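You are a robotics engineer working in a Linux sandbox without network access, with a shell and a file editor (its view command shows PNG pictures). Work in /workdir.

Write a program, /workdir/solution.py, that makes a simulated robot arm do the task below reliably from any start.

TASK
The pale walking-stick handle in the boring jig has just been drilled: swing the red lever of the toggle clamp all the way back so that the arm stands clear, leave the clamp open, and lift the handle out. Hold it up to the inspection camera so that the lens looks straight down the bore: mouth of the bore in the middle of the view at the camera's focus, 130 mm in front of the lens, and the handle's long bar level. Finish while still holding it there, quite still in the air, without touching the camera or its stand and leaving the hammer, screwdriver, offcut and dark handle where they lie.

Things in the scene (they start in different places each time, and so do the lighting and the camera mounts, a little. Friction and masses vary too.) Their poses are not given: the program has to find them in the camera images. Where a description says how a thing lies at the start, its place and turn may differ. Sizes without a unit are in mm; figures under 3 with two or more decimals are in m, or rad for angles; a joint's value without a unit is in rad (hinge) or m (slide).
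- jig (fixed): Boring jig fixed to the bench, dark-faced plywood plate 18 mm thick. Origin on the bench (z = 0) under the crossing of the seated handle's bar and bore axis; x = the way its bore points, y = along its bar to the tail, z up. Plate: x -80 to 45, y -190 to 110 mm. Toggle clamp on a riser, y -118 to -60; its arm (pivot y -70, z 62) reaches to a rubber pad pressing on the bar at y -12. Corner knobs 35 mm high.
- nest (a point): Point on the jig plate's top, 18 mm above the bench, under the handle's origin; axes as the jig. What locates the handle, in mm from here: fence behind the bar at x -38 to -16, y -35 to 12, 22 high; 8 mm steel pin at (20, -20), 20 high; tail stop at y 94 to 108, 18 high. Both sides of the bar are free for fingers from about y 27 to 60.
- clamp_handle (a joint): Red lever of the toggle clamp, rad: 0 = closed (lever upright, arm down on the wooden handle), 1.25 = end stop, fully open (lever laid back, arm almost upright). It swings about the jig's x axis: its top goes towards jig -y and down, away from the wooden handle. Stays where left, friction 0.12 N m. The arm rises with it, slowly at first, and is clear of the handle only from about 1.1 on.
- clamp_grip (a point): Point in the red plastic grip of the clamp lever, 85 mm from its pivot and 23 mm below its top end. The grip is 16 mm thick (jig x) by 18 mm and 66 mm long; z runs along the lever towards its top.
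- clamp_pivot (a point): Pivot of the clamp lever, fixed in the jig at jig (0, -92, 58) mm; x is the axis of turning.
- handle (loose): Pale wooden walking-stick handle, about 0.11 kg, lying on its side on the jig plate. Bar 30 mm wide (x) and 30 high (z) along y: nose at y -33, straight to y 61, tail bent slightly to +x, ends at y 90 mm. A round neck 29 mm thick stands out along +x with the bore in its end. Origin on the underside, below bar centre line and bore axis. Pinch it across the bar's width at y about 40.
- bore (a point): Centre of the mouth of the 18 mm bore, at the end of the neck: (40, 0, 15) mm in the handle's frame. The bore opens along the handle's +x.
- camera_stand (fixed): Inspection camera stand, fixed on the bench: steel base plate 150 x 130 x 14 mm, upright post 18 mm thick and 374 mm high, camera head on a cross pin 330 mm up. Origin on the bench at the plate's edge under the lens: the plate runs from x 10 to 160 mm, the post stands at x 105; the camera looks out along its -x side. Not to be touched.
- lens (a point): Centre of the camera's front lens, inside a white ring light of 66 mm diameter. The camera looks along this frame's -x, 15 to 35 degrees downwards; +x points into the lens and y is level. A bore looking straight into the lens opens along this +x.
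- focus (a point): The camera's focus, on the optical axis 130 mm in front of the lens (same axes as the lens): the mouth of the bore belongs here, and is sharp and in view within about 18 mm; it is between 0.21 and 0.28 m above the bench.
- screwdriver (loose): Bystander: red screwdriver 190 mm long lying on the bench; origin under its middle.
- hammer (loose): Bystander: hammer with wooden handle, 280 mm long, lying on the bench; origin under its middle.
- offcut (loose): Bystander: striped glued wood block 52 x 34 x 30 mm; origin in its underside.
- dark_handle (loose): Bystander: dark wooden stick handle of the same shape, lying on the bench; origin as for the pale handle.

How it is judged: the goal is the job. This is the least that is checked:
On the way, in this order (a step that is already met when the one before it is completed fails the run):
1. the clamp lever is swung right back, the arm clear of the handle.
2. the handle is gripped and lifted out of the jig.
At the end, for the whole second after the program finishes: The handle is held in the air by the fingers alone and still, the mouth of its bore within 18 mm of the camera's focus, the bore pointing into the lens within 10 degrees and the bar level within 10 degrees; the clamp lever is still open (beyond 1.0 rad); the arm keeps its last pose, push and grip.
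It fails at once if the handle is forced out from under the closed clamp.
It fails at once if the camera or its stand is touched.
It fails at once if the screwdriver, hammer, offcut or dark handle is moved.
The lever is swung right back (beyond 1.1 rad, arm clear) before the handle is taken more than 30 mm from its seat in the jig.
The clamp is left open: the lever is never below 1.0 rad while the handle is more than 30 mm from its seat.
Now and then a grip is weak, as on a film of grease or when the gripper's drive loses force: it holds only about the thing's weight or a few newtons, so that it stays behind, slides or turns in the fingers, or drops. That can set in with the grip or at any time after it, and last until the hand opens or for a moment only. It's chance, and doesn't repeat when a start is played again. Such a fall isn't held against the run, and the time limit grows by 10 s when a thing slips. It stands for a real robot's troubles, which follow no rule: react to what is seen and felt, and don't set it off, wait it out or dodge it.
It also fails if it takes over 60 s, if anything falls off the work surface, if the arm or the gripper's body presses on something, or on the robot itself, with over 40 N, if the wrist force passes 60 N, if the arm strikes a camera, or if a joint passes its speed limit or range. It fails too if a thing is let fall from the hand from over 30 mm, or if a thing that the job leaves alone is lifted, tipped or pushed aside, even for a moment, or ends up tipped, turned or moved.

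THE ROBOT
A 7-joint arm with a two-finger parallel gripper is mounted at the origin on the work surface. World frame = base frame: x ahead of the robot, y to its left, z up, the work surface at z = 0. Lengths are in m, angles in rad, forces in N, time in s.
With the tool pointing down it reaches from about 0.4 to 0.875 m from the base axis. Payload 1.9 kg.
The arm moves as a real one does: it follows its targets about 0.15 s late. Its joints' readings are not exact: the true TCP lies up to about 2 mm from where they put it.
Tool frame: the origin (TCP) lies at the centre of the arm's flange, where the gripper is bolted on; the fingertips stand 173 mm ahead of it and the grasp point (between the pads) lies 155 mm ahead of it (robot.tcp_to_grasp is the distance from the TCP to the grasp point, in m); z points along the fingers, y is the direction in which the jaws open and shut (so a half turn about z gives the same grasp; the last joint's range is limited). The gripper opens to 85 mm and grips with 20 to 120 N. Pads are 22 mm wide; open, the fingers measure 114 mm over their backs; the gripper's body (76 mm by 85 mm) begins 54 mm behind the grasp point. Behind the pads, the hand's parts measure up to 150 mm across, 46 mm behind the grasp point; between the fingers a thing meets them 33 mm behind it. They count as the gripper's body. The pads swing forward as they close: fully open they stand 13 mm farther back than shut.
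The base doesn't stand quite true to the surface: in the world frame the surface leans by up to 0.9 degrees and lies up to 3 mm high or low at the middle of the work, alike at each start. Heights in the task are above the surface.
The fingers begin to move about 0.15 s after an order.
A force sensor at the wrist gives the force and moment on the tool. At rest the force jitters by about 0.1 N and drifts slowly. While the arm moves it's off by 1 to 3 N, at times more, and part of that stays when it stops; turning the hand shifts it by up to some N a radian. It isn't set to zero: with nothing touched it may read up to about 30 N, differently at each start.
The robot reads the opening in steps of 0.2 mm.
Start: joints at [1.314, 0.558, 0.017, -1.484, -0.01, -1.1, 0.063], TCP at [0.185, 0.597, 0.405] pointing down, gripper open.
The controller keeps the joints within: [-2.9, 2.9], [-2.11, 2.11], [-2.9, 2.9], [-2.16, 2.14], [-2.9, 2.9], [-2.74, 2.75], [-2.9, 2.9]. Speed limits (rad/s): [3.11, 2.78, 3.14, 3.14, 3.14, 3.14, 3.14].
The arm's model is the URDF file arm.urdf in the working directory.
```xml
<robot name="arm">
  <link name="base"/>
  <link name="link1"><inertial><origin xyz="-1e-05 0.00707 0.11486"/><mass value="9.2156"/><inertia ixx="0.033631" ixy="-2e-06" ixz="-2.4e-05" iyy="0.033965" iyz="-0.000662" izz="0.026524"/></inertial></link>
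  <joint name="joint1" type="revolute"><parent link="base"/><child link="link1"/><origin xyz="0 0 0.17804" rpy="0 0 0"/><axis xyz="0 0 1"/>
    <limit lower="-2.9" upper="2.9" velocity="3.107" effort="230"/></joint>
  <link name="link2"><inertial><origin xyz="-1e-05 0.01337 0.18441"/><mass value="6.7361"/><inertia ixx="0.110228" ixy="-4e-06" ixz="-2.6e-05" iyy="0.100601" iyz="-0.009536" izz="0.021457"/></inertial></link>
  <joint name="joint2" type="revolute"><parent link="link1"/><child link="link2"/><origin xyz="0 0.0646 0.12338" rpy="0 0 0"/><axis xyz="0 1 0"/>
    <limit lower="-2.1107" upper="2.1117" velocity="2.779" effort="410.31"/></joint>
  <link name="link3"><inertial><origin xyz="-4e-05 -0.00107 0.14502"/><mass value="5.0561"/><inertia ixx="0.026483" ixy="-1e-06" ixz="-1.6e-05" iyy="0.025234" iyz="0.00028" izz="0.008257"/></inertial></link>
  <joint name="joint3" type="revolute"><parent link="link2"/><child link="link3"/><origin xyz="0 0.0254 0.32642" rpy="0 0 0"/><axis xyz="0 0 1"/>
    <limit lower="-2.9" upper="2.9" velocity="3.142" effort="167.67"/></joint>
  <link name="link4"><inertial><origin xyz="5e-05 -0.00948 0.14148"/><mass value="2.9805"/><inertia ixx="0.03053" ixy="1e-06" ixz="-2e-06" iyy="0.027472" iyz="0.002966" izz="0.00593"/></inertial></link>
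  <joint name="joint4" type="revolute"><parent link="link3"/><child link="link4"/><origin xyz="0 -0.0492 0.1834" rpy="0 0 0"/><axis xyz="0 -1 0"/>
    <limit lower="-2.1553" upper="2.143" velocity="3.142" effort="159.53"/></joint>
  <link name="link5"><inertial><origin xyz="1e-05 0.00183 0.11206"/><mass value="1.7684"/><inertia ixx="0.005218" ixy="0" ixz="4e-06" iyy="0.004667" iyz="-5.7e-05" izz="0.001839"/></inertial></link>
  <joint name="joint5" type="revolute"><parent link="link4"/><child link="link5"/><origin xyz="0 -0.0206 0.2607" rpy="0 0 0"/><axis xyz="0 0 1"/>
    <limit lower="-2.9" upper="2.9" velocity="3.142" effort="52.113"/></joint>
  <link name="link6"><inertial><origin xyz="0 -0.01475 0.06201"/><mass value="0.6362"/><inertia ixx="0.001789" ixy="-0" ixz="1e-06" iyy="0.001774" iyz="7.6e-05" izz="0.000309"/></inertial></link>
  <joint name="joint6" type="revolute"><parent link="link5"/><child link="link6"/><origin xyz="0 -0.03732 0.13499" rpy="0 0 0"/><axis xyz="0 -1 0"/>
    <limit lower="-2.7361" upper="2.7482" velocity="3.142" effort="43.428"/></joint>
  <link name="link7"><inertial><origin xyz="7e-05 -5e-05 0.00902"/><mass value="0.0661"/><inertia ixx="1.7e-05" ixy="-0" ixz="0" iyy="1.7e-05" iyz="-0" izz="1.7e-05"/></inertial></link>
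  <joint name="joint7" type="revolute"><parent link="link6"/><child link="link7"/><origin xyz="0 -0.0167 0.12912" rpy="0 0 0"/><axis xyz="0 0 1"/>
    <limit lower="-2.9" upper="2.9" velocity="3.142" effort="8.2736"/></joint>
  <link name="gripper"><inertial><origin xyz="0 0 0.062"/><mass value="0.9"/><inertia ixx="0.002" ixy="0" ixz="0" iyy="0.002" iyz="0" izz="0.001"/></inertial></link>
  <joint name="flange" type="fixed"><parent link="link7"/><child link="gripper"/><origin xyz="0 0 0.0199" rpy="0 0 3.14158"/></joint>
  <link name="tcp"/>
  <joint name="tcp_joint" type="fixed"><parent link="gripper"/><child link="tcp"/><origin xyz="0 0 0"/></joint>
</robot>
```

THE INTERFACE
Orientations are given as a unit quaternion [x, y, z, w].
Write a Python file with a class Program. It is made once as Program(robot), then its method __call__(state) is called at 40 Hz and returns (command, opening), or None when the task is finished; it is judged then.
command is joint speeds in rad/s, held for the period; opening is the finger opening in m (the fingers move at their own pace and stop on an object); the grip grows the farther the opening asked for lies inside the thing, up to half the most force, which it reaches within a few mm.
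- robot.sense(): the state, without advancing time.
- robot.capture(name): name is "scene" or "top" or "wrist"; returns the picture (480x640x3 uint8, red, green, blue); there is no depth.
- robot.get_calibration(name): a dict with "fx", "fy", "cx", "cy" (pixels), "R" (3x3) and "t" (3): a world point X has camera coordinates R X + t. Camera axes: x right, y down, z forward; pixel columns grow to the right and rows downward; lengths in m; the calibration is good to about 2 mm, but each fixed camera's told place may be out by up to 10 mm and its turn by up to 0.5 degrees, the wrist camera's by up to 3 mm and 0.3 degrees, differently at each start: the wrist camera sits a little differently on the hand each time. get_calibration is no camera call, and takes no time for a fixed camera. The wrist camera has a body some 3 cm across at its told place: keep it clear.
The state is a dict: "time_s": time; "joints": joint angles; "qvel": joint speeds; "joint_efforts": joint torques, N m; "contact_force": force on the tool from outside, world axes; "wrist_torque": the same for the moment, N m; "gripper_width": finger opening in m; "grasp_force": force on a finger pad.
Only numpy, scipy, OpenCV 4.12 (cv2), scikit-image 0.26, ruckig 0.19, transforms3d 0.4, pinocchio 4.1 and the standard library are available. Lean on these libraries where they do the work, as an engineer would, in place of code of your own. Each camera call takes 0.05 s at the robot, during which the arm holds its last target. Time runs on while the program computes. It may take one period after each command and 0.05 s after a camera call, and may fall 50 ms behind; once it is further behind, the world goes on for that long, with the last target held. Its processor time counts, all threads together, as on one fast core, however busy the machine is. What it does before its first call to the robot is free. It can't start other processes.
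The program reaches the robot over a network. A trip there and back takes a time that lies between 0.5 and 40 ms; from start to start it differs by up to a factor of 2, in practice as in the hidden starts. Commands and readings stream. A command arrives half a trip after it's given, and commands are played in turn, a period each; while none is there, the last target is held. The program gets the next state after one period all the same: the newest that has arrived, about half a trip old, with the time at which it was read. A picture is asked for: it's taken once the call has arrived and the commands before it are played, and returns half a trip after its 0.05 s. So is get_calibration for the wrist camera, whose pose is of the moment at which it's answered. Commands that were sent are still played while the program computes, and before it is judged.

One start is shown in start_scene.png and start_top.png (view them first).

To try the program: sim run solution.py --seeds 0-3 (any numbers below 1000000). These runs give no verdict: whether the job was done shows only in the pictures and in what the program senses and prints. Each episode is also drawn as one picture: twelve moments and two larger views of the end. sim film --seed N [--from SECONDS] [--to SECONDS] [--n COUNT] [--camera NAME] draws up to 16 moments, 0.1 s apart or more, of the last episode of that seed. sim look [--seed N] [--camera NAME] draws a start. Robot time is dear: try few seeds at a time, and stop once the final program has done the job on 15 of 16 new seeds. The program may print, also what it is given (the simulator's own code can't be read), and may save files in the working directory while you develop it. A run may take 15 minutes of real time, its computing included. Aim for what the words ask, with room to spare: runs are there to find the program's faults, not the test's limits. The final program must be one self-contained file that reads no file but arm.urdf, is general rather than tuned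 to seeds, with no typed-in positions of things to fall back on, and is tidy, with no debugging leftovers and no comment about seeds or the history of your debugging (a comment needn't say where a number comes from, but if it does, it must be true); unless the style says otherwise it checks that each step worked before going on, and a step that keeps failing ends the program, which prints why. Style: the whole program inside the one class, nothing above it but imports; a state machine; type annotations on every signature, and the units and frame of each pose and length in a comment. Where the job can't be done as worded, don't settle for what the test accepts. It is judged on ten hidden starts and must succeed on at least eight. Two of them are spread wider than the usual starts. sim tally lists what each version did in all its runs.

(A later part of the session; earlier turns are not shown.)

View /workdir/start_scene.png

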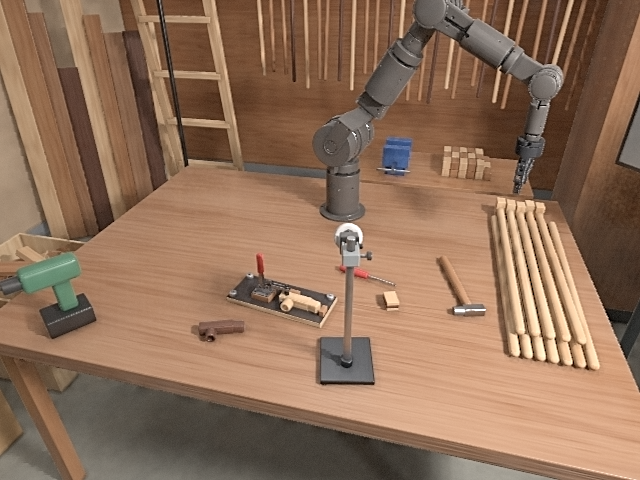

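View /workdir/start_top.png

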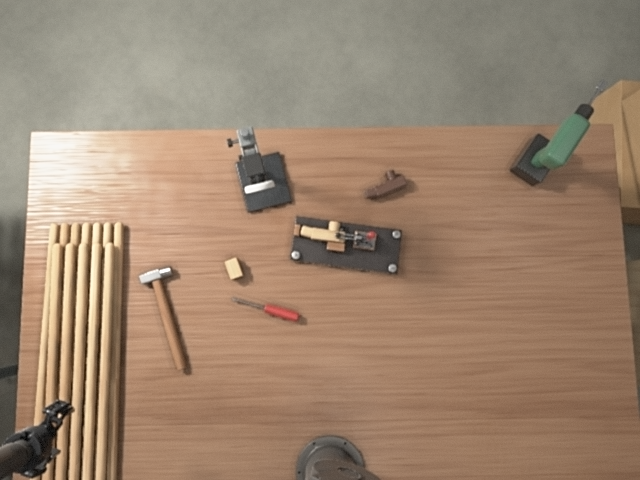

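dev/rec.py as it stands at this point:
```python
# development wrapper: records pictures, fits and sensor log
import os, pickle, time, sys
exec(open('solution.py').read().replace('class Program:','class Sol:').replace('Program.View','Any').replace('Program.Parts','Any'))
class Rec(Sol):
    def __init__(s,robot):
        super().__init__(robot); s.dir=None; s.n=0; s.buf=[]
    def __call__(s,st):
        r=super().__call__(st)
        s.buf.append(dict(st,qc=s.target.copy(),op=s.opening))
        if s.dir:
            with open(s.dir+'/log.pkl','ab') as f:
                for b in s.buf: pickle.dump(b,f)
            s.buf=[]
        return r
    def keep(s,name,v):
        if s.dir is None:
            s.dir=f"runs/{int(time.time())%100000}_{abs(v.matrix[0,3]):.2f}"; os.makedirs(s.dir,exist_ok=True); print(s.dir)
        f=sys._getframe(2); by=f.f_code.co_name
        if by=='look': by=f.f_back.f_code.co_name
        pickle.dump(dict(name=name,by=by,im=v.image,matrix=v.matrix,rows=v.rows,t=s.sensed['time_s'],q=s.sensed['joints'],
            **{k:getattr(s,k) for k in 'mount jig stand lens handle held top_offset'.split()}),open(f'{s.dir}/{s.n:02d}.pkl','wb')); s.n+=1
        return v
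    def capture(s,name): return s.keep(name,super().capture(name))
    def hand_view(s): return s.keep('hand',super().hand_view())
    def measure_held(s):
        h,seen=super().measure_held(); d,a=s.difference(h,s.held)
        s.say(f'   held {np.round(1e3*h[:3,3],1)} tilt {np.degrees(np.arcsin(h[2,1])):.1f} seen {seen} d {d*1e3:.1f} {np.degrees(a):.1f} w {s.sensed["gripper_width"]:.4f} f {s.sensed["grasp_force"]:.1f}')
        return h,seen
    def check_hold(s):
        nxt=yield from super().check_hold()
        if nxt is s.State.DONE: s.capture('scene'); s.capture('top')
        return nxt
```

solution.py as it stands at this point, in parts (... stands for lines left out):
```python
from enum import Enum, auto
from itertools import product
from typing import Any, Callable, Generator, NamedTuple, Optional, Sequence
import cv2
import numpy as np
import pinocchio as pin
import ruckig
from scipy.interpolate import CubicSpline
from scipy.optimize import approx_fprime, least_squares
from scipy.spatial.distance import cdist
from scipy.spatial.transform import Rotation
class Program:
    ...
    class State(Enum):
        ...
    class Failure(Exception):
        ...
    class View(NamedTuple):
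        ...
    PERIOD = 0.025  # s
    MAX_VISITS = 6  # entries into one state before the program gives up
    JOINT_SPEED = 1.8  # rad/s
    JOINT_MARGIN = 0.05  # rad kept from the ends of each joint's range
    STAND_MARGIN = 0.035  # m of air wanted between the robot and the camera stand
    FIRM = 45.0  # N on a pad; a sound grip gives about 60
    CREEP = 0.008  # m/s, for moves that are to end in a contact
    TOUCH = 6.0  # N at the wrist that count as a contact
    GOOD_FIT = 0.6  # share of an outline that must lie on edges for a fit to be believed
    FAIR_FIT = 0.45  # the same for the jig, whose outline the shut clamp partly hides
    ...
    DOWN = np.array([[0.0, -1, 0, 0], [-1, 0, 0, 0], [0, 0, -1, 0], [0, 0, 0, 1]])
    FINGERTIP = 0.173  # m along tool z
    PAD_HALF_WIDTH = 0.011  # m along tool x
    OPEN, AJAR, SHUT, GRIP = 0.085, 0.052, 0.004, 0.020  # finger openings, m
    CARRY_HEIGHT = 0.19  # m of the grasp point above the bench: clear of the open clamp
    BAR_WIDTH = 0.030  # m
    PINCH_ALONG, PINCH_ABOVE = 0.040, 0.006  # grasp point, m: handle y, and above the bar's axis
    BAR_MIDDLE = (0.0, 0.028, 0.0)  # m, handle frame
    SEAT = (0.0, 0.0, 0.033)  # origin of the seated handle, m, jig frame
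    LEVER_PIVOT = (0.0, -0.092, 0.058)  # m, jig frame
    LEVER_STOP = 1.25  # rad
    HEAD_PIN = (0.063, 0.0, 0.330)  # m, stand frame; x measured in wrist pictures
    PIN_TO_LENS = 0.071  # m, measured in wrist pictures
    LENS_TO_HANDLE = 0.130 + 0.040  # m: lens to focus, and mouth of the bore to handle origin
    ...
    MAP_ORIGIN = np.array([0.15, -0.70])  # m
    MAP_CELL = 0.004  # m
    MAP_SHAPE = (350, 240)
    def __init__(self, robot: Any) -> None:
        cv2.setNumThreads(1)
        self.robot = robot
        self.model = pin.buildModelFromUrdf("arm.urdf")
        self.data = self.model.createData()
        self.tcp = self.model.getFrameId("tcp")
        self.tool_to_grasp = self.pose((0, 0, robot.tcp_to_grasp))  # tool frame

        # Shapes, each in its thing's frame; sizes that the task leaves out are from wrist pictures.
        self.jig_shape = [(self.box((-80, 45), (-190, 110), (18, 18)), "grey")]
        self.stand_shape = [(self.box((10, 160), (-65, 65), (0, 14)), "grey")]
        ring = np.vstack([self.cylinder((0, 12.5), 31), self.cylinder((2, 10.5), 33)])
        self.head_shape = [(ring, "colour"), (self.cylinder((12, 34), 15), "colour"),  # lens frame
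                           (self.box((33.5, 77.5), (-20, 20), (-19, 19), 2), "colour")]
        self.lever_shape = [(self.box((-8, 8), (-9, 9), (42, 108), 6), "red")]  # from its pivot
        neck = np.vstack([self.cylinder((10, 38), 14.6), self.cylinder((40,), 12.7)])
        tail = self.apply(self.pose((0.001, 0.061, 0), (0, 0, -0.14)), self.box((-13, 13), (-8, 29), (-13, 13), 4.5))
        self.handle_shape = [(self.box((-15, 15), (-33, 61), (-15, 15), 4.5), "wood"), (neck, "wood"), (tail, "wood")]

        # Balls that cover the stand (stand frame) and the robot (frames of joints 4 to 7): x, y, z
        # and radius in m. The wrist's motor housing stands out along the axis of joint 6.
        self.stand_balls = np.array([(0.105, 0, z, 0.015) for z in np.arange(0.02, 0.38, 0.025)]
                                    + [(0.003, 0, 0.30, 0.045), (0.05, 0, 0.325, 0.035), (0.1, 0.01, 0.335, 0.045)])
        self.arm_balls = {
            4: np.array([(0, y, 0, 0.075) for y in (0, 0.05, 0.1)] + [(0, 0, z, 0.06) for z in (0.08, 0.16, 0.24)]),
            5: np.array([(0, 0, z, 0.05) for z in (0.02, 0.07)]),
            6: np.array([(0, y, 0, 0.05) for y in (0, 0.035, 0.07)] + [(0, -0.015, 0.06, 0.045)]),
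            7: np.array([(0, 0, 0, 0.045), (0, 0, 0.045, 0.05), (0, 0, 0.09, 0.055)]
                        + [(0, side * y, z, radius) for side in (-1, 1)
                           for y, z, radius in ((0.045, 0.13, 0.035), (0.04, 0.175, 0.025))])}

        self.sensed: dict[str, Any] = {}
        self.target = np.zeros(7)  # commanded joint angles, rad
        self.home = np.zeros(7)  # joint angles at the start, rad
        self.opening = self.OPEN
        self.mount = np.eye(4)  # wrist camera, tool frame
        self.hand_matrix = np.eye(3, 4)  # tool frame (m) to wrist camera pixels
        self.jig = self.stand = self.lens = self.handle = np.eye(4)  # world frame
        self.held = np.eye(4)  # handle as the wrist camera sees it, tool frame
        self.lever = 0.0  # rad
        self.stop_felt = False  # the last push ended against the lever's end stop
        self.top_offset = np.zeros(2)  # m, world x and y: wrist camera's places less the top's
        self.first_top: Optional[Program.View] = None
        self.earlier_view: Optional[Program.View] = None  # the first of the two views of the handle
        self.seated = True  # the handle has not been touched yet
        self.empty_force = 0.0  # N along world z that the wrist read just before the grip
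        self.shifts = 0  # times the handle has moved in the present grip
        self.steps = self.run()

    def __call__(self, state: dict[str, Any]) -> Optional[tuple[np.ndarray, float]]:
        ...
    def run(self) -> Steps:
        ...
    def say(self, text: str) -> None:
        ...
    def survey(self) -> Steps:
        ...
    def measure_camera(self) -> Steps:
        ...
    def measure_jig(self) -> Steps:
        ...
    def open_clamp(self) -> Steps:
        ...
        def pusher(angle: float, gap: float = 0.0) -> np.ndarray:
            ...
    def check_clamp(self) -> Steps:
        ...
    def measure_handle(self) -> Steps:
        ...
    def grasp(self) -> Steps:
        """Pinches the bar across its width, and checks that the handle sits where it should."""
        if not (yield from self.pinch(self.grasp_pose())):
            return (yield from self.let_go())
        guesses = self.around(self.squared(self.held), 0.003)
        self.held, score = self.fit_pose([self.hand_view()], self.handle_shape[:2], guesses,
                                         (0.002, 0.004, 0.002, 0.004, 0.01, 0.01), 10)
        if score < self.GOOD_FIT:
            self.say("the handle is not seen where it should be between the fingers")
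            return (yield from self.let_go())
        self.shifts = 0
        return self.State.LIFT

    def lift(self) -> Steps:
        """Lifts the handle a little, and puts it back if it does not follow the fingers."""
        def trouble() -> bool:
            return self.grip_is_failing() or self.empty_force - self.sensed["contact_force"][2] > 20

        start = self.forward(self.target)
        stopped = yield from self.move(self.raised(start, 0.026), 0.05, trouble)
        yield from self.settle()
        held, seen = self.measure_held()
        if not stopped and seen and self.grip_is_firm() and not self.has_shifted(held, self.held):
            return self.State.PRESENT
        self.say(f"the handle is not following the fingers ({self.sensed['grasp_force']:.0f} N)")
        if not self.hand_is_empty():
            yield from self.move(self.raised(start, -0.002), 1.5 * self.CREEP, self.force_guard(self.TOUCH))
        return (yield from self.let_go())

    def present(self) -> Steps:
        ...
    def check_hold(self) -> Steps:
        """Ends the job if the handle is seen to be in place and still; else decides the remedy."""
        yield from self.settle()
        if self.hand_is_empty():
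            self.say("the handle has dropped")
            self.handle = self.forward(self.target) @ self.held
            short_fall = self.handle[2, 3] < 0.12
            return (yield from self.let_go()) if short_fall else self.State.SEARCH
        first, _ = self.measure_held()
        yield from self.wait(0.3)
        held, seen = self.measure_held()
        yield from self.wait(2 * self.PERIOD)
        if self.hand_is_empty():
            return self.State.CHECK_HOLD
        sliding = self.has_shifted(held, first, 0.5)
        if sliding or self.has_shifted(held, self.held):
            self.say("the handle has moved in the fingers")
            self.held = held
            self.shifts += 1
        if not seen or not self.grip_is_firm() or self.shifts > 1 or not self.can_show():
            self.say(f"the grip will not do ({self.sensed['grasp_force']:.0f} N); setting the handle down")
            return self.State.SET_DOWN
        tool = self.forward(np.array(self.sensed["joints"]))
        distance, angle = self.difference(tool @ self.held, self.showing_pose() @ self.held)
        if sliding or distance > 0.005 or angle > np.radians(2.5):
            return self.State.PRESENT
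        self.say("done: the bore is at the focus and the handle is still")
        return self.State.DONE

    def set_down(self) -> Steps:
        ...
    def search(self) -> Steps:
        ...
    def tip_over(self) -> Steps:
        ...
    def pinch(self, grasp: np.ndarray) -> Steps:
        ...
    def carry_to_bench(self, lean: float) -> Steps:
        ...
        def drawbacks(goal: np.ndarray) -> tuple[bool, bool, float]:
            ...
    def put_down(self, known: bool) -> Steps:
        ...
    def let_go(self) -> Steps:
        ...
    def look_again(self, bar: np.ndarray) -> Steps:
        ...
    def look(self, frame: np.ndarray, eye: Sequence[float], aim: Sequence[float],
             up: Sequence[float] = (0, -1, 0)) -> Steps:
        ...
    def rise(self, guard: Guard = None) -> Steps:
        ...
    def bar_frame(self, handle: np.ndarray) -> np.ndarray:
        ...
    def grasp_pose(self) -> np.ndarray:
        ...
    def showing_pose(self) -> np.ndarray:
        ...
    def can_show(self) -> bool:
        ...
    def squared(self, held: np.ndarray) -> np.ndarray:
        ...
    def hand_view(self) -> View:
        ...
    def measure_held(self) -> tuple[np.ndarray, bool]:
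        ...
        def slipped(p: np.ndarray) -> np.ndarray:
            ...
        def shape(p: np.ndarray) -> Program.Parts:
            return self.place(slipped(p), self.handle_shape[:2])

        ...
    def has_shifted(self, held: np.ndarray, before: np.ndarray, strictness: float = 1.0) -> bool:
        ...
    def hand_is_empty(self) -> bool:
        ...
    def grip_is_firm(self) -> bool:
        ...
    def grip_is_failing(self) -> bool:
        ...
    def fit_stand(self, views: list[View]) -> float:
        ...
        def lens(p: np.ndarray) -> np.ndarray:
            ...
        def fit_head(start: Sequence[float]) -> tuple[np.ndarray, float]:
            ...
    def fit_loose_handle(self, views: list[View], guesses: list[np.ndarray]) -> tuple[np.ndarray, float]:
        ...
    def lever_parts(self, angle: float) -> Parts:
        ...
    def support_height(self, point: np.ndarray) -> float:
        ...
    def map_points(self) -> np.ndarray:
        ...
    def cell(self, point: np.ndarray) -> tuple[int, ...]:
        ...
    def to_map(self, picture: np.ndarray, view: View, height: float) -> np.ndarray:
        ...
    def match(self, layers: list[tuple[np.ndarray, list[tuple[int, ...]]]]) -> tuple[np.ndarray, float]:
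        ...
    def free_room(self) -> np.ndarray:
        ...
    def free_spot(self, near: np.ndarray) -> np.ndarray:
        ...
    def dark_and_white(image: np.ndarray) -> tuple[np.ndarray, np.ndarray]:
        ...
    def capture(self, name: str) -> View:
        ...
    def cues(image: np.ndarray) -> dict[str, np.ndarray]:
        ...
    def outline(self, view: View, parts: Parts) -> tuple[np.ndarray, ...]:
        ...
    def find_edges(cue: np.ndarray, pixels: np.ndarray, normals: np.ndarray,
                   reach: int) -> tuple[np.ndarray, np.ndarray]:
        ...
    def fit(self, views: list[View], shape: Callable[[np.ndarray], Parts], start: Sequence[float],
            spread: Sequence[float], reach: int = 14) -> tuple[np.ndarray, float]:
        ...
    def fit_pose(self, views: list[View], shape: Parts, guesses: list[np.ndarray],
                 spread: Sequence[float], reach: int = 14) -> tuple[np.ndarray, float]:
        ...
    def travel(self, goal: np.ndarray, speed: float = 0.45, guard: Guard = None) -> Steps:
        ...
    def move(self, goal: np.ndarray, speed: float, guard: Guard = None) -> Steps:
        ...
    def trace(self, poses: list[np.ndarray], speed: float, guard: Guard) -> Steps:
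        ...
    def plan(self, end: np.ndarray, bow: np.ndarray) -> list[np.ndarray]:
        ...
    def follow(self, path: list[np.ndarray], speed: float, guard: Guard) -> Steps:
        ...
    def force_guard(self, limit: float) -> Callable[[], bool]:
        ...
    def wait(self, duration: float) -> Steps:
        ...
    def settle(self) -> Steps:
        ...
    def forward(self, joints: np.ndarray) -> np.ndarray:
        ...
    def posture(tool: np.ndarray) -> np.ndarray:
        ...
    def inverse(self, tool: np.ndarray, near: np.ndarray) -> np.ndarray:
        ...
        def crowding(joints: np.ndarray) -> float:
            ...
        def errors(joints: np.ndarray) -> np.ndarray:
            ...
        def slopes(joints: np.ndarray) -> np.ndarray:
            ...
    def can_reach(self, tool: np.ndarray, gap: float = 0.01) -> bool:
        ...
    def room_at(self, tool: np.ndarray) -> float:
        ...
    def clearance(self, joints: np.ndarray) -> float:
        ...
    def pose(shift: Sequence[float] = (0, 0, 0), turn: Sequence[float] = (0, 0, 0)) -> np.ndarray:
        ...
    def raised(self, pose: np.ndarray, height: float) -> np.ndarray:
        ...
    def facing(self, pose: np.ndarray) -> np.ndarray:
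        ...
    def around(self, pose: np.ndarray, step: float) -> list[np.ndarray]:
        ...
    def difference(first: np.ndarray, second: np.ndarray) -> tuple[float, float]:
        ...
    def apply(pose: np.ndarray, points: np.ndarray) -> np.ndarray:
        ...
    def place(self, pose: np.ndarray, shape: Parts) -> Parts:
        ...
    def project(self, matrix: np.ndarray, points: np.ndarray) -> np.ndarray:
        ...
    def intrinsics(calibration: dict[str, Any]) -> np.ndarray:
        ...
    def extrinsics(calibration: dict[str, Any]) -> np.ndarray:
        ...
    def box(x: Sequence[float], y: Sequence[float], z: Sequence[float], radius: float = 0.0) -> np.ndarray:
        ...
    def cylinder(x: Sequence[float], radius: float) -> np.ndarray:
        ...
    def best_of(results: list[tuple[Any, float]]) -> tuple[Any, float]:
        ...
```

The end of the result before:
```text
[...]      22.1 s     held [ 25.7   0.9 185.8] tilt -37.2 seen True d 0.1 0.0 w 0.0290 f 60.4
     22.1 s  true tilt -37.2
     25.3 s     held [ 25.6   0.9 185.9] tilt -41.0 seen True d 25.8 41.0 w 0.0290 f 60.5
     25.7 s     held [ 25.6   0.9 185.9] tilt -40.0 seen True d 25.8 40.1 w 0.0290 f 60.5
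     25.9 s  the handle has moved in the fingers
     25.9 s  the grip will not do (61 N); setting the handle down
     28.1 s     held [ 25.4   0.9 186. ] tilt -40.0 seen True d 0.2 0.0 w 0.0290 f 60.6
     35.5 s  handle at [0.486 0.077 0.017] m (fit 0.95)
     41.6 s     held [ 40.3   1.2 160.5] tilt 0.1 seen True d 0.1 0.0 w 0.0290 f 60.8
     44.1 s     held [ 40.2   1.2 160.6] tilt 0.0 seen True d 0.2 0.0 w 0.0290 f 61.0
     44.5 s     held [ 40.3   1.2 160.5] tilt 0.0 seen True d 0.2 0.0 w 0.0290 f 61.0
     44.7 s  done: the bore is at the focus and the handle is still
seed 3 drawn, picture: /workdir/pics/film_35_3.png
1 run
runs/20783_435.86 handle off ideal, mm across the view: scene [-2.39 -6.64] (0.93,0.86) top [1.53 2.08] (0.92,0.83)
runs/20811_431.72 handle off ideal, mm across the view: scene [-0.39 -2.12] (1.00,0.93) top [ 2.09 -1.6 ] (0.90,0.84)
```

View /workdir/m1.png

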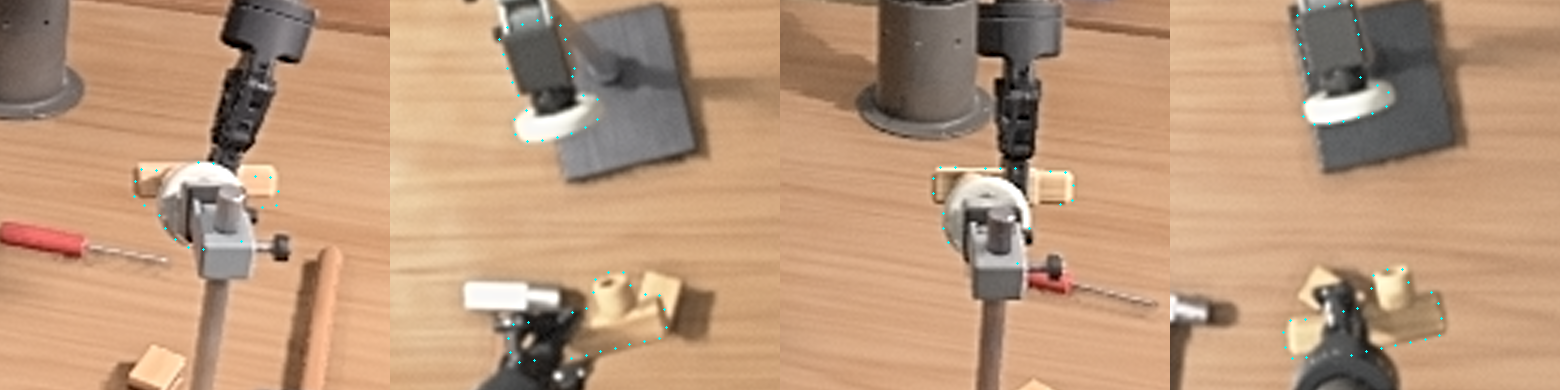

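```bash
cd /workdir; python - <<'E'
exec(open('dev/ed.py').read())
method('measure_held','''
    def measure_held(self, before: np.ndarray) -> tuple[np.ndarray, bool]:
        """The handle, which may have slipped from `before` (tool frame), and whether it was seen."""
        def slipped(p: np.ndarray) -> np.ndarray:
            """The handle after a slide along tool x and z (m) and a turn between the pads (rad)."""
            return (self.tool_to_grasp @ self.pose((p[0], 0, p[1]), (0, -p[2], 0))
                    @ np.linalg.inv(self.tool_to_grasp) @ before)

        def fit_slip(start: Sequence[float], spread: Sequence[float], reach: int) -> tuple[np.ndarray, float]:
            return self.fit([view], lambda p: self.place(slipped(p), self.bar_and_neck), start, spread, reach)

        view = self.hand_view()
        loose = (0.005, 0.004, 0.1)
        same, same_score = fit_slip((0, 0, 0), (0.0005, 0.0005, 0.005), 3)
        best = self.best_of([fit_slip((0, slide, turn), loose, 10)
                             for turn, slide in product(np.arange(-0.3, 1.5, 0.12), (0, 0.01))])
        other, other_score = self.best_of([best, fit_slip(best[0], loose, 6)])
        slip, score = (other, other_score) if other_score > same_score + 0.08 else (same, same_score)
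        return (slipped(slip), True) if score > self.GOOD_FIT else (before, False)
''')
rep("held, seen = self.measure_held()\n        yield from self.wait(2","held, seen = self.measure_held(first)\n        yield from self.wait(2")
rep("self.measure_held()","self.measure_held(self.held)",0)
rep("self.handle_shape[:2]","self.bar_and_neck")
rep('''        self.handle_shape = [(self.box((-15, 15), (-33, 61), (-15, 15), 4.5), "wood"), (neck, "wood"), (tail, "wood")]
''','''        self.bar_and_neck = [(self.box((-15, 15), (-33, 61), (-15, 15), 4.5), "wood"), (neck, "wood")]
        self.handle_shape = self.bar_and_neck + [(tail, "wood")]
''')
save()
E
sed -i 's/def measure_held(s):/def measure_held(s,b):/; s/super().measure_held()/super().measure_held(b)/' dev/rec.py; sed -i 's/def measure_held(s):/def measure_held(s,b):/' dev/dry.py; sed -n 1,560p solution.py; awk 'length>115' solution.py | wc -l; wc -l solution.py
```

```text
from enum import Enum, auto
from itertools import product
from typing import Any, Callable, Generator, NamedTuple, Optional, Sequence

import cv2
import numpy as np
import pinocchio as pin
import ruckig
from scipy.interpolate import CubicSpline
from scipy.optimize import approx_fprime, least_squares
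from scipy.spatial.distance import cdist
from scipy.spatial.transform import Rotation


class Program:
    """Opens the toggle clamp, lifts the handle out and shows its bore to the inspection camera.

    A state machine: each state is a generator that yields joint speeds and returns the next state.

    Units are m, rad, N and s, except where a comment says mm or px. A pose is a 4x4 matrix, in
    the world frame unless a comment names another. The jig, stand, lens and tool frames are those
    of the task. The handle frame is the task's, raised 15 mm so that x is the axis of the bore.
    """

    class State(Enum):
        SURVEY = auto()
        MEASURE_CAMERA = auto()
        MEASURE_JIG = auto()
        OPEN_CLAMP = auto()
        CHECK_CLAMP = auto()
        MEASURE_HANDLE = auto()
        GRASP = auto()
        LIFT = auto()
        PRESENT = auto()
        CHECK_HOLD = auto()
        SET_DOWN = auto()
        SEARCH = auto()
        TIP_OVER = auto()
        DONE = auto()

    class Failure(Exception):
        """The job cannot go on; the message says why."""

    class View(NamedTuple):
        image: np.ndarray  # RGB
        matrix: np.ndarray  # 3x4, world point (m) to pixel
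        rows: float  # px; the picture above this row is free of the fingers
        cues: dict[str, np.ndarray]  # per material, a map in which its outline shows

    Steps = Generator[np.ndarray, None, Any]
    Parts = list[tuple[np.ndarray, str]]  # convex solids: corner points (m) and their cue's name
    Guard = Optional[Callable[[], bool]]

    PERIOD = 0.025  # s
    MAX_VISITS = 6  # entries into one state before the program gives up
    JOINT_SPEED = 1.8  # rad/s
    JOINT_MARGIN = 0.05  # rad kept from the ends of each joint's range
    STAND_MARGIN = 0.035  # m of air wanted between the robot and the camera stand
    FIRM = 45.0  # N on a pad; a sound grip gives about 60
    CREEP = 0.008  # m/s, for moves that are to end in a contact
    TOUCH = 6.0  # N at the wrist that count as a contact
    GOOD_FIT = 0.6  # share of an outline that must lie on edges for a fit to be believed
    FAIR_FIT = 0.45  # the same for the jig, whose outline the shut clamp partly hides

    # Tool axes in the frame of the thing below it: fingers down, jaws along x, camera towards -y.
    DOWN = np.array([[0.0, -1, 0, 0], [-1, 0, 0, 0], [0, 0, -1, 0], [0, 0, 0, 1]])
    FINGERTIP = 0.173  # m along tool z
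    PAD_HALF_WIDTH = 0.011  # m along tool x
    OPEN, AJAR, SHUT, GRIP = 0.085, 0.052, 0.004, 0.020  # finger openings, m
    CARRY_HEIGHT = 0.19  # m of the grasp point above the bench: clear of the open clamp
    BAR_WIDTH = 0.030  # m
    PINCH_ALONG, PINCH_ABOVE = 0.040, 0.006  # grasp point, m: handle y, and above the bar's axis
    BAR_MIDDLE = (0.0, 0.028, 0.0)  # m, handle frame
    SEAT = (0.0, 0.0, 0.033)  # origin of the seated handle, m, jig frame
    LEVER_PIVOT = (0.0, -0.092, 0.058)  # m, jig frame
    LEVER_STOP = 1.25  # rad
    HEAD_PIN = (0.063, 0.0, 0.330)  # m, stand frame; x measured in wrist pictures
    PIN_TO_LENS = 0.071  # m, measured in wrist pictures
    LENS_TO_HANDLE = 0.130 + 0.040  # m: lens to focus, and mouth of the bore to handle origin

    # The bench is mapped on a grid over the arm's workspace: world x along columns, y along rows.
    MAP_ORIGIN = np.array([0.15, -0.70])  # m
    MAP_CELL = 0.004  # m
    MAP_SHAPE = (350, 240)

    def __init__(self, robot: Any) -> None:
        cv2.setNumThreads(1)
        self.robot = robot
        self.model = pin.buildModelFromUrdf("arm.urdf")
        self.data = self.model.createData()
        self.tcp = self.model.getFrameId("tcp")
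        self.tool_to_grasp = self.pose((0, 0, robot.tcp_to_grasp))  # tool frame

        # Shapes, each in its thing's frame; sizes that the task leaves out are from wrist pictures.
        self.jig_shape = [(self.box((-80, 45), (-190, 110), (18, 18)), "grey")]
        self.stand_shape = [(self.box((10, 160), (-65, 65), (0, 14)), "grey")]
        ring = np.vstack([self.cylinder((0, 12.5), 31), self.cylinder((2, 10.5), 33)])
        self.head_shape = [(ring, "colour"), (self.cylinder((12, 34), 15), "colour"),  # lens frame
                           (self.box((33.5, 77.5), (-20, 20), (-19, 19), 2), "colour")]
        self.lever_shape = [(self.box((-8, 8), (-9, 9), (42, 108), 6), "red")]  # from its pivot
        neck = np.vstack([self.cylinder((10, 38), 14.6), self.cylinder((40,), 12.7)])
        tail = self.apply(self.pose((0.001, 0.061, 0), (0, 0, -0.14)), self.box((-13, 13), (-8, 29), (-13, 13), 4.5))
        self.bar_and_neck = [(self.box((-15, 15), (-33, 61), (-15, 15), 4.5), "wood"), (neck, "wood")]
        self.handle_shape = self.bar_and_neck + [(tail, "wood")]

        # Balls that cover the stand (stand frame) and the robot (frames of joints 4 to 7): x, y, z
        # and radius in m. The wrist's motor housing stands out along the axis of joint 6.
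        self.stand_balls = np.array([(0.105, 0, z, 0.015) for z in np.arange(0.02, 0.38, 0.025)]
                                    + [(0.003, 0, 0.30, 0.045), (0.05, 0, 0.325, 0.035), (0.1, 0.01, 0.335, 0.045)])
        self.arm_balls = {
            4: np.array([(0, y, 0, 0.075) for y in (0, 0.05, 0.1)] + [(0, 0, z, 0.06) for z in (0.08, 0.16, 0.24)]),
            5: np.array([(0, 0, z, 0.05) for z in (0.02, 0.07)]),
            6: np.array([(0, y, 0, 0.05) for y in (0, 0.035, 0.07)] + [(0, -0.015, 0.06, 0.045)]),
            7: np.array([(0, 0, 0, 0.045), (0, 0, 0.045, 0.05), (0, 0, 0.09, 0.055)]
                        + [(0, side * y, z, radius) for side in (-1, 1)
                           for y, z, radius in ((0.045, 0.13, 0.035), (0.04, 0.175, 0.025))])}

        self.sensed: dict[str, Any] = {}
        self.target = np.zeros(7)  # commanded joint angles, rad
        self.home = np.zeros(7)  # joint angles at the start, rad
        self.opening = self.OPEN
        self.mount = np.eye(4)  # wrist camera, tool frame
        self.hand_matrix = np.eye(3, 4)  # tool frame (m) to wrist camera pixels
        self.jig = self.stand = self.lens = self.handle = np.eye(4)  # world frame
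        self.held = np.eye(4)  # handle as the wrist camera sees it, tool frame
        self.lever = 0.0  # rad
        self.stop_felt = False  # the last push ended against the lever's end stop
        self.top_offset = np.zeros(2)  # m, world x and y: wrist camera's places less the top's
        self.first_top: Optional[Program.View] = None
        self.earlier_view: Optional[Program.View] = None  # the first of the two views of the handle
        self.seated = True  # the handle has not been touched yet
        self.empty_force = 0.0  # N along world z that the wrist read just before the grip
        self.shifts = 0  # times the handle has moved in the present grip
        self.steps = self.run()

    def __call__(self, state: dict[str, Any]) -> Optional[tuple[np.ndarray, float]]:
        self.sensed = state
        speeds = next(self.steps, None)
        if speeds is None:
            return None
        self.target = self.target + speeds * self.PERIOD
        return speeds, self.opening

    def run(self) -> Steps:
        """Runs the states in turn until the job is done or one of them keeps failing."""
        self.target = self.home = np.array(self.sensed["joints"])
        visits = dict.fromkeys(self.State, 0)
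        state = self.State.SURVEY
        try:
            while state is not self.State.DONE:
                visits[state] += 1
                if visits[state] > self.MAX_VISITS:
                    raise self.Failure(f"no success in {self.MAX_VISITS} tries")
                state = yield from getattr(self, state.name.lower())()
        except self.Failure as reason:
            self.say(f"giving up in {state.name}: {reason}")

    def say(self, text: str) -> None:
        print(f"{self.sensed['time_s']:5.1f} s  {text}")

    # ---------------------------------------------------------------- states

    def survey(self) -> Steps:
        """Finds the jig and the camera stand roughly, by their dark plates and the white ring."""
        yield from self.wait(self.PERIOD)
        top, scene = self.capture("top"), self.capture("scene")
        self.first_top = top
        wrist = self.robot.get_calibration("wrist")
        self.mount = np.linalg.inv(self.extrinsics(wrist) @ self.forward(self.sensed["joints"]))
        self.hand_matrix = self.intrinsics(wrist) @ np.linalg.inv(self.mount)
        top_dark, top_white = self.dark_and_white(top.image)
        scene_dark, _ = self.dark_and_white(scene.image)
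        # Patterns are rows of x from, x to, y from, y to (mm, the thing's frame) and a weight.
        self.jig, jig_match = self.match([
            (self.to_map(top_dark, top, 0.018),
             [(-100, 65, -210, 130, -1), (-80, 45, -190, 110, 1),
              (-15, 15, -10, 90, -3), (-20, 20, -120, -10, 0)])])
        plate = (self.to_map(top_dark, top, 0.014) + self.to_map(scene_dark, scene, 0.014)) / 2
        self.stand, stand_match = self.match([
            (plate, [(-10, 180, -85, 85, -1), (10, 160, -65, 65, 1)]),
            (self.to_map(top_white, top, 0.31), [(-45, 50, -60, 60, -1), (-20, 20, -35, 35, 1)])])
        if jig_match < 0.25 or stand_match < 0.15:
            self.say(f"poor match of jig ({jig_match:.2f}) or stand ({stand_match:.2f})")
            return self.State.SURVEY
        return self.State.MEASURE_CAMERA

    def measure_camera(self) -> Steps:
        """Fits the camera stand in wrist views from the side and above, and a third if in doubt."""
        aim = (0.04, 0, 0.265)  # m, stand frame, as are the eyes below
        views = [(yield from self.look(self.stand, (-0.03, 0.23, 0.48), aim, (1, 0, 0.5)))]
        for eye in ((-0.12, 0, 0.56), (-0.06, -0.17, 0.54)):
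            views.append((yield from self.look(self.stand, eye, aim)))
            score = self.fit_stand(views)
            self.say(f"camera dips {np.degrees(np.arcsin(self.lens[2, 0])):.1f} deg (fit {score:.2f})")
            if score > self.GOOD_FIT + 0.1:
                break
        return self.State.MEASURE_JIG if score > self.GOOD_FIT else self.State.MEASURE_CAMERA

    def measure_jig(self) -> Steps:
        """Fits the jig's plate, lever and handle together in a wrist view from above."""
        view = yield from self.look(self.jig, (0, -0.05, 0.49), (0, -0.06, 0.02))
        shape = self.jig_shape + self.lever_parts(self.lever) + self.place(self.pose(self.SEAT), self.handle_shape)
        jig, score = self.fit_pose([view], shape, self.around(self.jig, 0.012), (0.01, 0.01, 0.002, 0, 0, 0.05))
        self.say(f"jig at {np.round(jig[:3, 3], 3)} m (fit {score:.2f})")
        self.top_offset += jig[:2, 3] - self.jig[:2, 3]
        self.jig, self.handle = jig, jig @ self.pose(self.SEAT)
        return self.State.OPEN_CLAMP if score > self.FAIR_FIT else self.State.MEASURE_JIG

    def open_clamp(self) -> Steps:
        """Pushes the lever along its arc with the shut fingertips until the end stop is felt."""
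        def pusher(angle: float, gap: float = 0.0) -> np.ndarray:
            """The tool with its fingertips' edge `gap` (m) off the grip, 90 mm from the pivot."""
            edge = self.apply(self.pose(self.LEVER_PIVOT, (angle, 0, 0)), np.array([0, 0.009 + gap, 0.09]))
            return self.jig @ self.pose(edge + (0, self.PAD_HALF_WIDTH, self.FINGERTIP)) @ self.DOWN

        self.opening = self.SHUT
        start = pusher(self.lever, 0.010)
        yield from self.travel(self.raised(start, 0.04))
        yield from self.settle()
        if (yield from self.move(start, 0.08, self.force_guard(self.TOUCH))):
            yield from self.move(self.raised(start, 0.06), 0.1)
            self.say("the fingers met something on the way to the lever")
            return self.State.MEASURE_JIG
        near_stop = max(self.lever, self.LEVER_STOP - 0.10)
        swing = [pusher(a) for a in np.linspace(self.lever, near_stop, 12)]
        self.stop_felt = False
        if not (yield from self.trace(swing, 0.07, self.force_guard(2.5 * self.TOUCH))):
            yield from self.settle()
            rest = [pusher(a) for a in np.linspace(near_stop, self.LEVER_STOP + 0.10, 5)[1:]]
            self.stop_felt = yield from self.trace(rest, 1.5 * self.CREEP, self.force_guard(0.7 * self.TOUCH))
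        yield from self.move(self.raised(self.forward(self.target), 0.07), 0.15)
        return self.State.CHECK_CLAMP

    def check_clamp(self) -> Steps:
        """Measures the lever's angle, and has it pushed again if it is not right back."""
        self.opening = self.AJAR
        view = yield from self.look(self.jig, (0.10, -0.06, 0.47), (0, -0.075, 0.05))
        self.jig, _ = self.fit_pose([view], self.jig_shape, [self.jig], (0.003, 0.003, 0.001, 0, 0, 0.01), 6)
        angle, score = self.best_of([
            self.fit([view], lambda p: self.place(self.jig, self.lever_parts(p[0])), (start,), (0.2,))
            for start in np.linspace(0, self.LEVER_STOP, 8)])
        self.say(f"lever at {angle[0]:.2f} rad (fit {score:.2f}), end stop {'felt' if self.stop_felt else 'not felt'}")
        if score < self.GOOD_FIT:
            return self.State.CHECK_CLAMP
        self.lever = float(np.clip(angle[0], 0, self.LEVER_STOP))
        self.earlier_view = view
        right_back = self.lever > self.LEVER_STOP - (0.11 if self.stop_felt else 0.04)
        return self.State.MEASURE_HANDLE if right_back else self.State.OPEN_CLAMP

    def measure_handle(self) -> Steps:
        """Fits the handle where it lies, in the earlier view and a closer one."""
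        self.opening = self.AJAR
        frame = self.jig if self.seated else self.facing(self.bar_frame(self.handle))
        middle = self.apply(np.linalg.inv(frame), self.bar_frame(self.handle)[:3, 3])
        views = [self.earlier_view, (yield from self.look(frame, middle + (0, -0.045, 0.26), middle))]
        if self.seated:
            self.handle, score = self.fit_pose(views, self.handle_shape, [self.jig @ self.pose(self.SEAT)],
                                               (0.002, 0.002, 0.001, 0, 0, 0.01), 6)
        else:
            self.handle, score = self.fit_loose_handle(views, [self.handle])
        self.say(f"handle at {np.round(self.handle[:3, 3], 3)} m (fit {score:.2f})")
        if score < self.GOOD_FIT:
            return self.State.SEARCH
        on_its_side = abs(self.handle[2, 2]) > abs(self.handle[2, 0])
        return self.State.GRASP if on_its_side else self.State.TIP_OVER

    def grasp(self) -> Steps:
        """Pinches the bar across its width, and checks that the handle sits where it should."""
        if not (yield from self.pinch(self.grasp_pose())):
< truncated lines 270-308 >
... = self.handle[2, 3] < 0.12
            return (yield from self.let_go()) if short_fall else self.State.SEARCH
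        first, _ = self.measure_held(self.held)
        yield from self.wait(0.3)
        held, seen = self.measure_held(first)
        yield from self.wait(2 * self.PERIOD)
        if self.hand_is_empty():
            return self.State.CHECK_HOLD
        sliding = self.has_shifted(held, first, 0.5)
        if sliding or self.has_shifted(held, self.held):
            self.say("the handle has moved in the fingers")
            self.held = held
            self.shifts += 1
        if not seen or not self.grip_is_firm() or self.shifts > 1 or not self.can_show():
            self.say(f"the grip will not do ({self.sensed['grasp_force']:.0f} N); setting the handle down")
            return self.State.SET_DOWN
        tool = self.forward(np.array(self.sensed["joints"]))
        distance, angle = self.difference(tool @ self.held, self.showing_pose() @ self.held)
        if sliding or distance > 0.005 or angle > np.radians(2.5):
            return self.State.PRESENT
        self.say("done: the bore is at the focus and the handle is still")
        return self.State.DONE

    def set_down(self) -> Steps:
        """Lays the handle on a free part of the bench, to be gripped afresh."""
        tilt = np.clip(np.arctan2(self.held[2, 1], -self.held[0, 1]), -0.8, 0.8)  # rad, bar in the hand
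        if not (yield from self.carry_to_bench(tilt if self.grip_is_firm() else 0.0)):
            return self.State.SEARCH
        self.held, seen = self.measure_held(self.held)
        return (yield from self.put_down(seen))

    def search(self) -> Steps:
        """Finds a lost handle as what has turned paler in the top view, with the arm out of sight."""
        self.opening = self.OPEN
        yield from self.rise()
        yield from self.travel(self.forward(self.home), 0.6)
        yield from self.settle()
        top = self.capture("top")
        before = self.first_top.image[..., 1].astype(np.float32)
        for corners, _ in self.place(self.jig @ self.pose(self.SEAT), self.handle_shape):
            pixels = self.project(top.matrix, corners - (*self.top_offset, 0))
            cv2.fillConvexPoly(before, cv2.convexHull(pixels.round().astype(np.int32)), 70)  # bare plate
        red, green, blue = cv2.split(top.image.astype(np.float32) + 1)
        gain = green / (before + 1)
        paler = np.clip((gain / np.median(gain) - 1.05) / 0.15, 0, 1) * (green > 0.7 * red) * (red > 1.15 * blue)
        bar, quality = self.match([(self.to_map(paler.astype(np.float32), top, 0.025),
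                                    [(-45, 45, -80, 80, -1), (-14, 14, -60, 60, 1)])])
        if quality < 0.15:
            self.say("the handle is not in sight")
            return self.State.SEARCH
        bar[:2, 3] += self.top_offset
        bar[2, 3] = self.support_height(bar[:3, 3]) + self.BAR_WIDTH / 2
        self.seated = False
        return (yield from self.look_again(bar))

    def tip_over(self) -> Steps:
        """Takes a handle whose bore points up by its round neck, and rolls it onto its side."""
        roll = 0.9  # rad; it topples from about 0.7
        neck = self.bar_frame(self.handle) @ self.pose((0, -self.BAR_MIDDLE[1], 0.023))  # for the fingertips
        for lean, heading in product((0.45, 0.25, 0.0), (-np.pi / 2, np.pi / 2)):
            grasp = neck @ self.pose(turn=(lean, 0, heading)) @ self.DOWN @ self.pose((0, 0, -self.FINGERTIP))
            if self.can_reach(grasp, 0.6 * self.STAND_MARGIN):
                break
        if not (yield from self.pinch(grasp)):
            return (yield from self.let_go())
        if not (yield from self.carry_to_bench(lean - roll)):
            return self.State.SEARCH
        return (yield from self.put_down(True))

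    # ---------------------------------------------------------------- steps that states share

    def pinch(self, grasp: np.ndarray) -> Steps:
        """Comes down to a tool pose and shuts the fingers on the handle; returns whether they hold it."""
        if not self.can_reach(grasp, 0.0):
            raise self.Failure("the handle lies out of reach or too close to the camera stand")
        if self.difference(self.forward(self.target), grasp)[1] > 0.8:  # a big turn is made high up
            yield from self.travel(grasp @ self.pose((0, 0, -0.08)))
        yield from self.travel(grasp @ self.pose((0, 0, -0.030)), 0.25)
        yield from self.settle()
        blocked = yield from self.move(grasp, 0.04 if self.seated else 0.018, self.force_guard(self.TOUCH))
        yield from self.settle()
        self.seated = False
        if blocked and self.forward(self.target)[2, 3] - grasp[2, 3] > 0.010:
            self.say("the fingers met something on the way to the handle")
            return False
        self.held = np.linalg.inv(self.forward(self.target)) @ self.handle
        self.empty_force = self.sensed["contact_force"][2]
        self.opening = self.BAR_WIDTH + 0.001
        yield from self.wait(0.3)
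        while self.sensed["grasp_force"] < 3 and self.opening > self.BAR_WIDTH - 0.003:
            self.opening -= 0.0001
            yield np.zeros(7)
        # The pads swing forward as they squeeze: the hand rises so as not to press the handle down.
        yield from self.move(self.raised(self.forward(self.target), 0.004), 0.02)
        self.opening = self.GRIP
        yield from self.wait(0.35)
        if self.grip_is_failing():
            self.say(f"poor grip: {1000 * self.sensed['gripper_width']:.1f} mm, {self.sensed['grasp_force']:.0f} N")
        return self.grip_is_firm()

    def carry_to_bench(self, lean: float) -> Steps:
        """Takes the handle above a free spot, the hand turned `lean` (rad) about the jaws' direction.

        Returns whether the handle is still in the hand.
        """
        tool = self.forward(self.target)
        spot = self.free_spot((tool @ self.tool_to_grasp)[:2, 3])
        heading = np.arctan2(-tool[1, 1], -tool[0, 1])
        goals = [self.pose((*spot, self.jig[2, 3]), (lean, 0, heading + turn)) @ self.DOWN
                 @ np.linalg.inv(self.tool_to_grasp) for turn in (0, 0.8, -0.8, 1.6, -1.6, 2.4, -2.4, np.pi)]
        room = self.free_room()

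        def drawbacks(goal: np.ndarray) -> tuple[bool, bool, float]:
            """In order of weight: out of reach, the hand over other things, and the joints' travel (rad)."""
            low = self.raised(goal, 0.02)
            return (not self.can_reach(low, 0.03), room[self.cell(low[:2, 3])] < 0.03,
                    np.abs(self.inverse(low, self.posture(low)) - self.target).max())

        goal = min(goals, key=drawbacks)
        dropped = ((yield from self.rise(self.hand_is_empty))
                   or (yield from self.travel(self.raised(goal, self.CARRY_HEIGHT), 0.3, self.hand_is_empty))
                   or (yield from self.travel(self.raised(goal, 0.10), 0.25, self.hand_is_empty)))
        yield from self.settle()
        return not dropped

    def put_down(self, known: bool) -> Steps:
        """Lowers the handle until it is felt to land, quickly at first if its pose is `known`."""
        tool = self.forward(self.target)
        tips = self.apply(tool, np.array([(side * self.PAD_HALF_WIDTH, 0, self.FINGERTIP) for side in (-1, 1)]))
        corners = np.vstack([tips] + [points for points, _ in self.place(tool @ self.held, self.handle_shape)])
        bench = self.jig[2, 3]
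        if known:
            yield from self.move(self.raised(tool, bench + 0.007 - corners[:, 2].min()), 0.12)
            yield from self.settle()
        # A handle that hangs from a weak grip gives way, and is laid flat as the hand goes on down.
        for height, speed in ((0.015, 2 * self.CREEP), (0.001, self.CREEP)):  # of the fingertips, m
            goal = self.raised(tool, bench + height - tips[:, 2].min())
            speed = self.CREEP if known and self.grip_is_firm() else speed
            if goal[2, 3] < self.forward(self.target)[2, 3] and (
                    yield from self.move(goal, speed, self.force_guard(0.8 * self.TOUCH))):
                break
        self.handle = self.forward(self.target) @ self.held
        return (yield from self.let_go())

    def let_go(self) -> Steps:
        """Opens the fingers, backs away and looks where the handle lies; returns the next state."""
        self.opening = self.AJAR
        yield from self.wait(0.5)
        yield from self.move(self.forward(self.target) @ self.pose((0, 0, -0.05)), 0.2)
        yield from self.rise()
        return (yield from self.look_again(self.bar_frame(self.handle)))

    def look_again(self, bar: np.ndarray) -> Steps:
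        """Works out how the handle lies from a guess of its bar (origin mid-bar, y along it)."""
        view = yield from self.look(self.facing(bar), (-0.08, -0.06, 0.32), (0, 0, 0))
        guesses = [bar @ self.pose((x, y, 0), (0, roll, end)) @ self.pose(-np.array(self.BAR_MIDDLE))
                   for end, roll, x, y in product((0, np.pi), (0, np.pi, -np.pi / 2),
                                                  (-0.01, 0.01), (-0.008, 0.008))]
        self.handle, score = self.fit_loose_handle([view], guesses)
        self.earlier_view = view
        return self.State.MEASURE_HANDLE if score > self.GOOD_FIT else self.State.SEARCH

    def look(self, frame: np.ndarray, eye: Sequence[float], aim: Sequence[float],
             up: Sequence[float] = (0, -1, 0)) -> Steps:
        """Returns a wrist view of `aim` from `eye` (m, in `frame`), or from farther off the stand."""
        away = self.apply(frame, np.array(eye)) - (self.stand @ self.pose(self.HEAD_PIN))[:3, 3]
        away = frame[:3, :3].T @ (away * (1, 1, 0)) / np.linalg.norm(away[:2])
        for retreat in np.arange(0, 0.2, 0.04):  # m
            camera = self.pose(eye + retreat * away)
            ahead = (aim - camera[:3, 3]) / np.linalg.norm(aim - camera[:3, 3])
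            right = np.cross(ahead, up) / np.linalg.norm(np.cross(ahead, up))
            camera[:3, :3] = np.column_stack([right, np.cross(ahead, right), ahead])
            above_fingers = self.pose(turn=(-0.26, 0, 0))  # puts `aim` in the picture's upper half
            tool = frame @ camera @ above_fingers @ np.linalg.inv(self.mount)
            if self.room_at(tool) > 0.6 * self.STAND_MARGIN:
                break
        yield from self.travel(tool)
        yield from self.settle()
        return self.capture("wrist")

    def rise(self, guard: Guard = None) -> Steps:
        """Takes the grasp point up to carrying height; returns whether `guard` stopped it."""
        tool = self.forward(self.target)
        lack = self.jig[2, 3] + self.CARRY_HEIGHT - (tool @ self.tool_to_grasp)[2, 3]
        if lack < 0.02:
            return False
        for retreat in (0, 0.03, 0.06, 0.09):  # m from the camera head, if it is in the way
            goal = self.pose(self.stand[:3, :3] @ (-retreat, 0, lack)) @ tool
            if self.room_at(goal) > 0.6 * self.STAND_MARGIN:
                break
        return (yield from self.travel(goal, 0.25, guard))

    # ---------------------------------------------------------------- the handle and the hand

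    def bar_frame(self, handle: np.ndarray) -> np.ndarray:
        """A level frame mid-bar, y towards the tail, at the height of a handle that lies flat there."""
        middle = self.apply(handle, np.array(self.BAR_MIDDLE))
        return self.pose((*middle[:2], self.support_height(middle) + self.BAR_WIDTH / 2),
                         (0, 0, np.arctan2(-handle[0, 1], handle[1, 1])))

    def grasp_pose(self) -> np.ndarray:
        """The tool square to the bar with its camera over the nose, leaning 0.4 rad at the most."""
        along, level = self.handle[:3, 1], self.bar_frame(self.handle)[:3, :3]
        faces = np.hstack([self.handle[:3, [0, 2]], -self.handle[:3, [0, 2]]])
        upper = faces[:, np.argmax(faces[2])]
        tilt = pin.log3(np.column_stack([np.cross(along, upper), along, upper]) @ level.T)
        pinch = self.pose(self.handle[:3, 3] + self.PINCH_ALONG * along + self.PINCH_ABOVE * upper)
        pinch[:3, :3] = pin.exp3(tilt * 0.4 / max(0.4, np.linalg.norm(tilt))) @ level
        upright, *leaning = [pinch @ self.pose((0, 0, 0.007 * abs(lean)), (lean, 0, 0)) @ self.DOWN
                             @ np.linalg.inv(self.tool_to_grasp) for lean in (0, -0.3, 0.3)]
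        by_the_clamp = np.linalg.norm(self.handle[:2, 3] - self.jig[:2, 3]) < 0.1
        if by_the_clamp or self.room_at(upright) > 0.6 * self.STAND_MARGIN:
            return upright
        return max([upright] + leaning, key=self.room_at)

    def showing_pose(self) -> np.ndarray:
        """The tool pose that puts the bore at the focus with the bar level and the hand above it."""
        poses = [self.lens @ self.pose((-self.LENS_TO_HANDLE, 0, 0), (roll, 0, 0)) @ np.linalg.inv(self.squared(self.held))
                 for roll in (0, np.pi)]
        return max(poses, key=lambda tool: tool[2, 3])

    def can_show(self) -> bool:
        """Whether the handle can be shown as it now sits in the fingers."""
        return abs(self.held[2, 1]) < np.sin(0.5) and self.can_reach(self.showing_pose())

    def squared(self, held: np.ndarray) -> np.ndarray:
        """The handle (tool frame) as the flat pads force it to sit: square and midway between them."""
        across = np.array([0.0, np.sign(held[1, 0]), 0.0])
        along = held[:3, 1] * (1, 0, 1) / np.linalg.norm(held[[0, 2], 1])
        result = self.pose(held[:3, 3] * (1, 0, 1))
        result[:3, :3] = np.column_stack([across, along, np.cross(across, along)])
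        return result

    def hand_view(self) -> View:
        """A wrist view whose matrix takes points in the tool frame, used down to the knuckles."""
        image = self.robot.capture("wrist")
        knuckles = np.array([-0.035, 0, 0.15])  # m, tool frame: the last point in sight between them
        return self.View(image, self.hand_matrix, self.project(self.hand_matrix, knuckles)[1], self.cues(image))

    def measure_held(self, before: np.ndarray) -> tuple[np.ndarray, bool]:
        """The handle, which may have slipped from `before` (tool frame), and whether it was seen."""
        def slipped(p: np.ndarray) -> np.ndarray:
            """The handle after a slide along tool x and z (m) and a turn between the pads (rad)."""
            return (self.tool_to_grasp @ self.pose((p[0], 0, p[1]), (0, -p[2], 0))
                    @ np.linalg.inv(self.tool_to_grasp) @ before)

        def fit_slip(start: Sequence[float], spread: Sequence[float], reach: int) -> tuple[np.ndarray, float]:
            return self.fit([view], lambda p: self.place(slipped(p), self.bar_and_neck), start, spread, reach)

        view = self.hand_view()
        loose = (0.005, 0.004, 0.1)
        same, same_score = fit_slip((0, 0, 0), (0.0005, 0.0005, 0.005), 3)
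        best = self.best_of([fit_slip((0, slide, turn), loose, 10)
11
1011 solution.py
```

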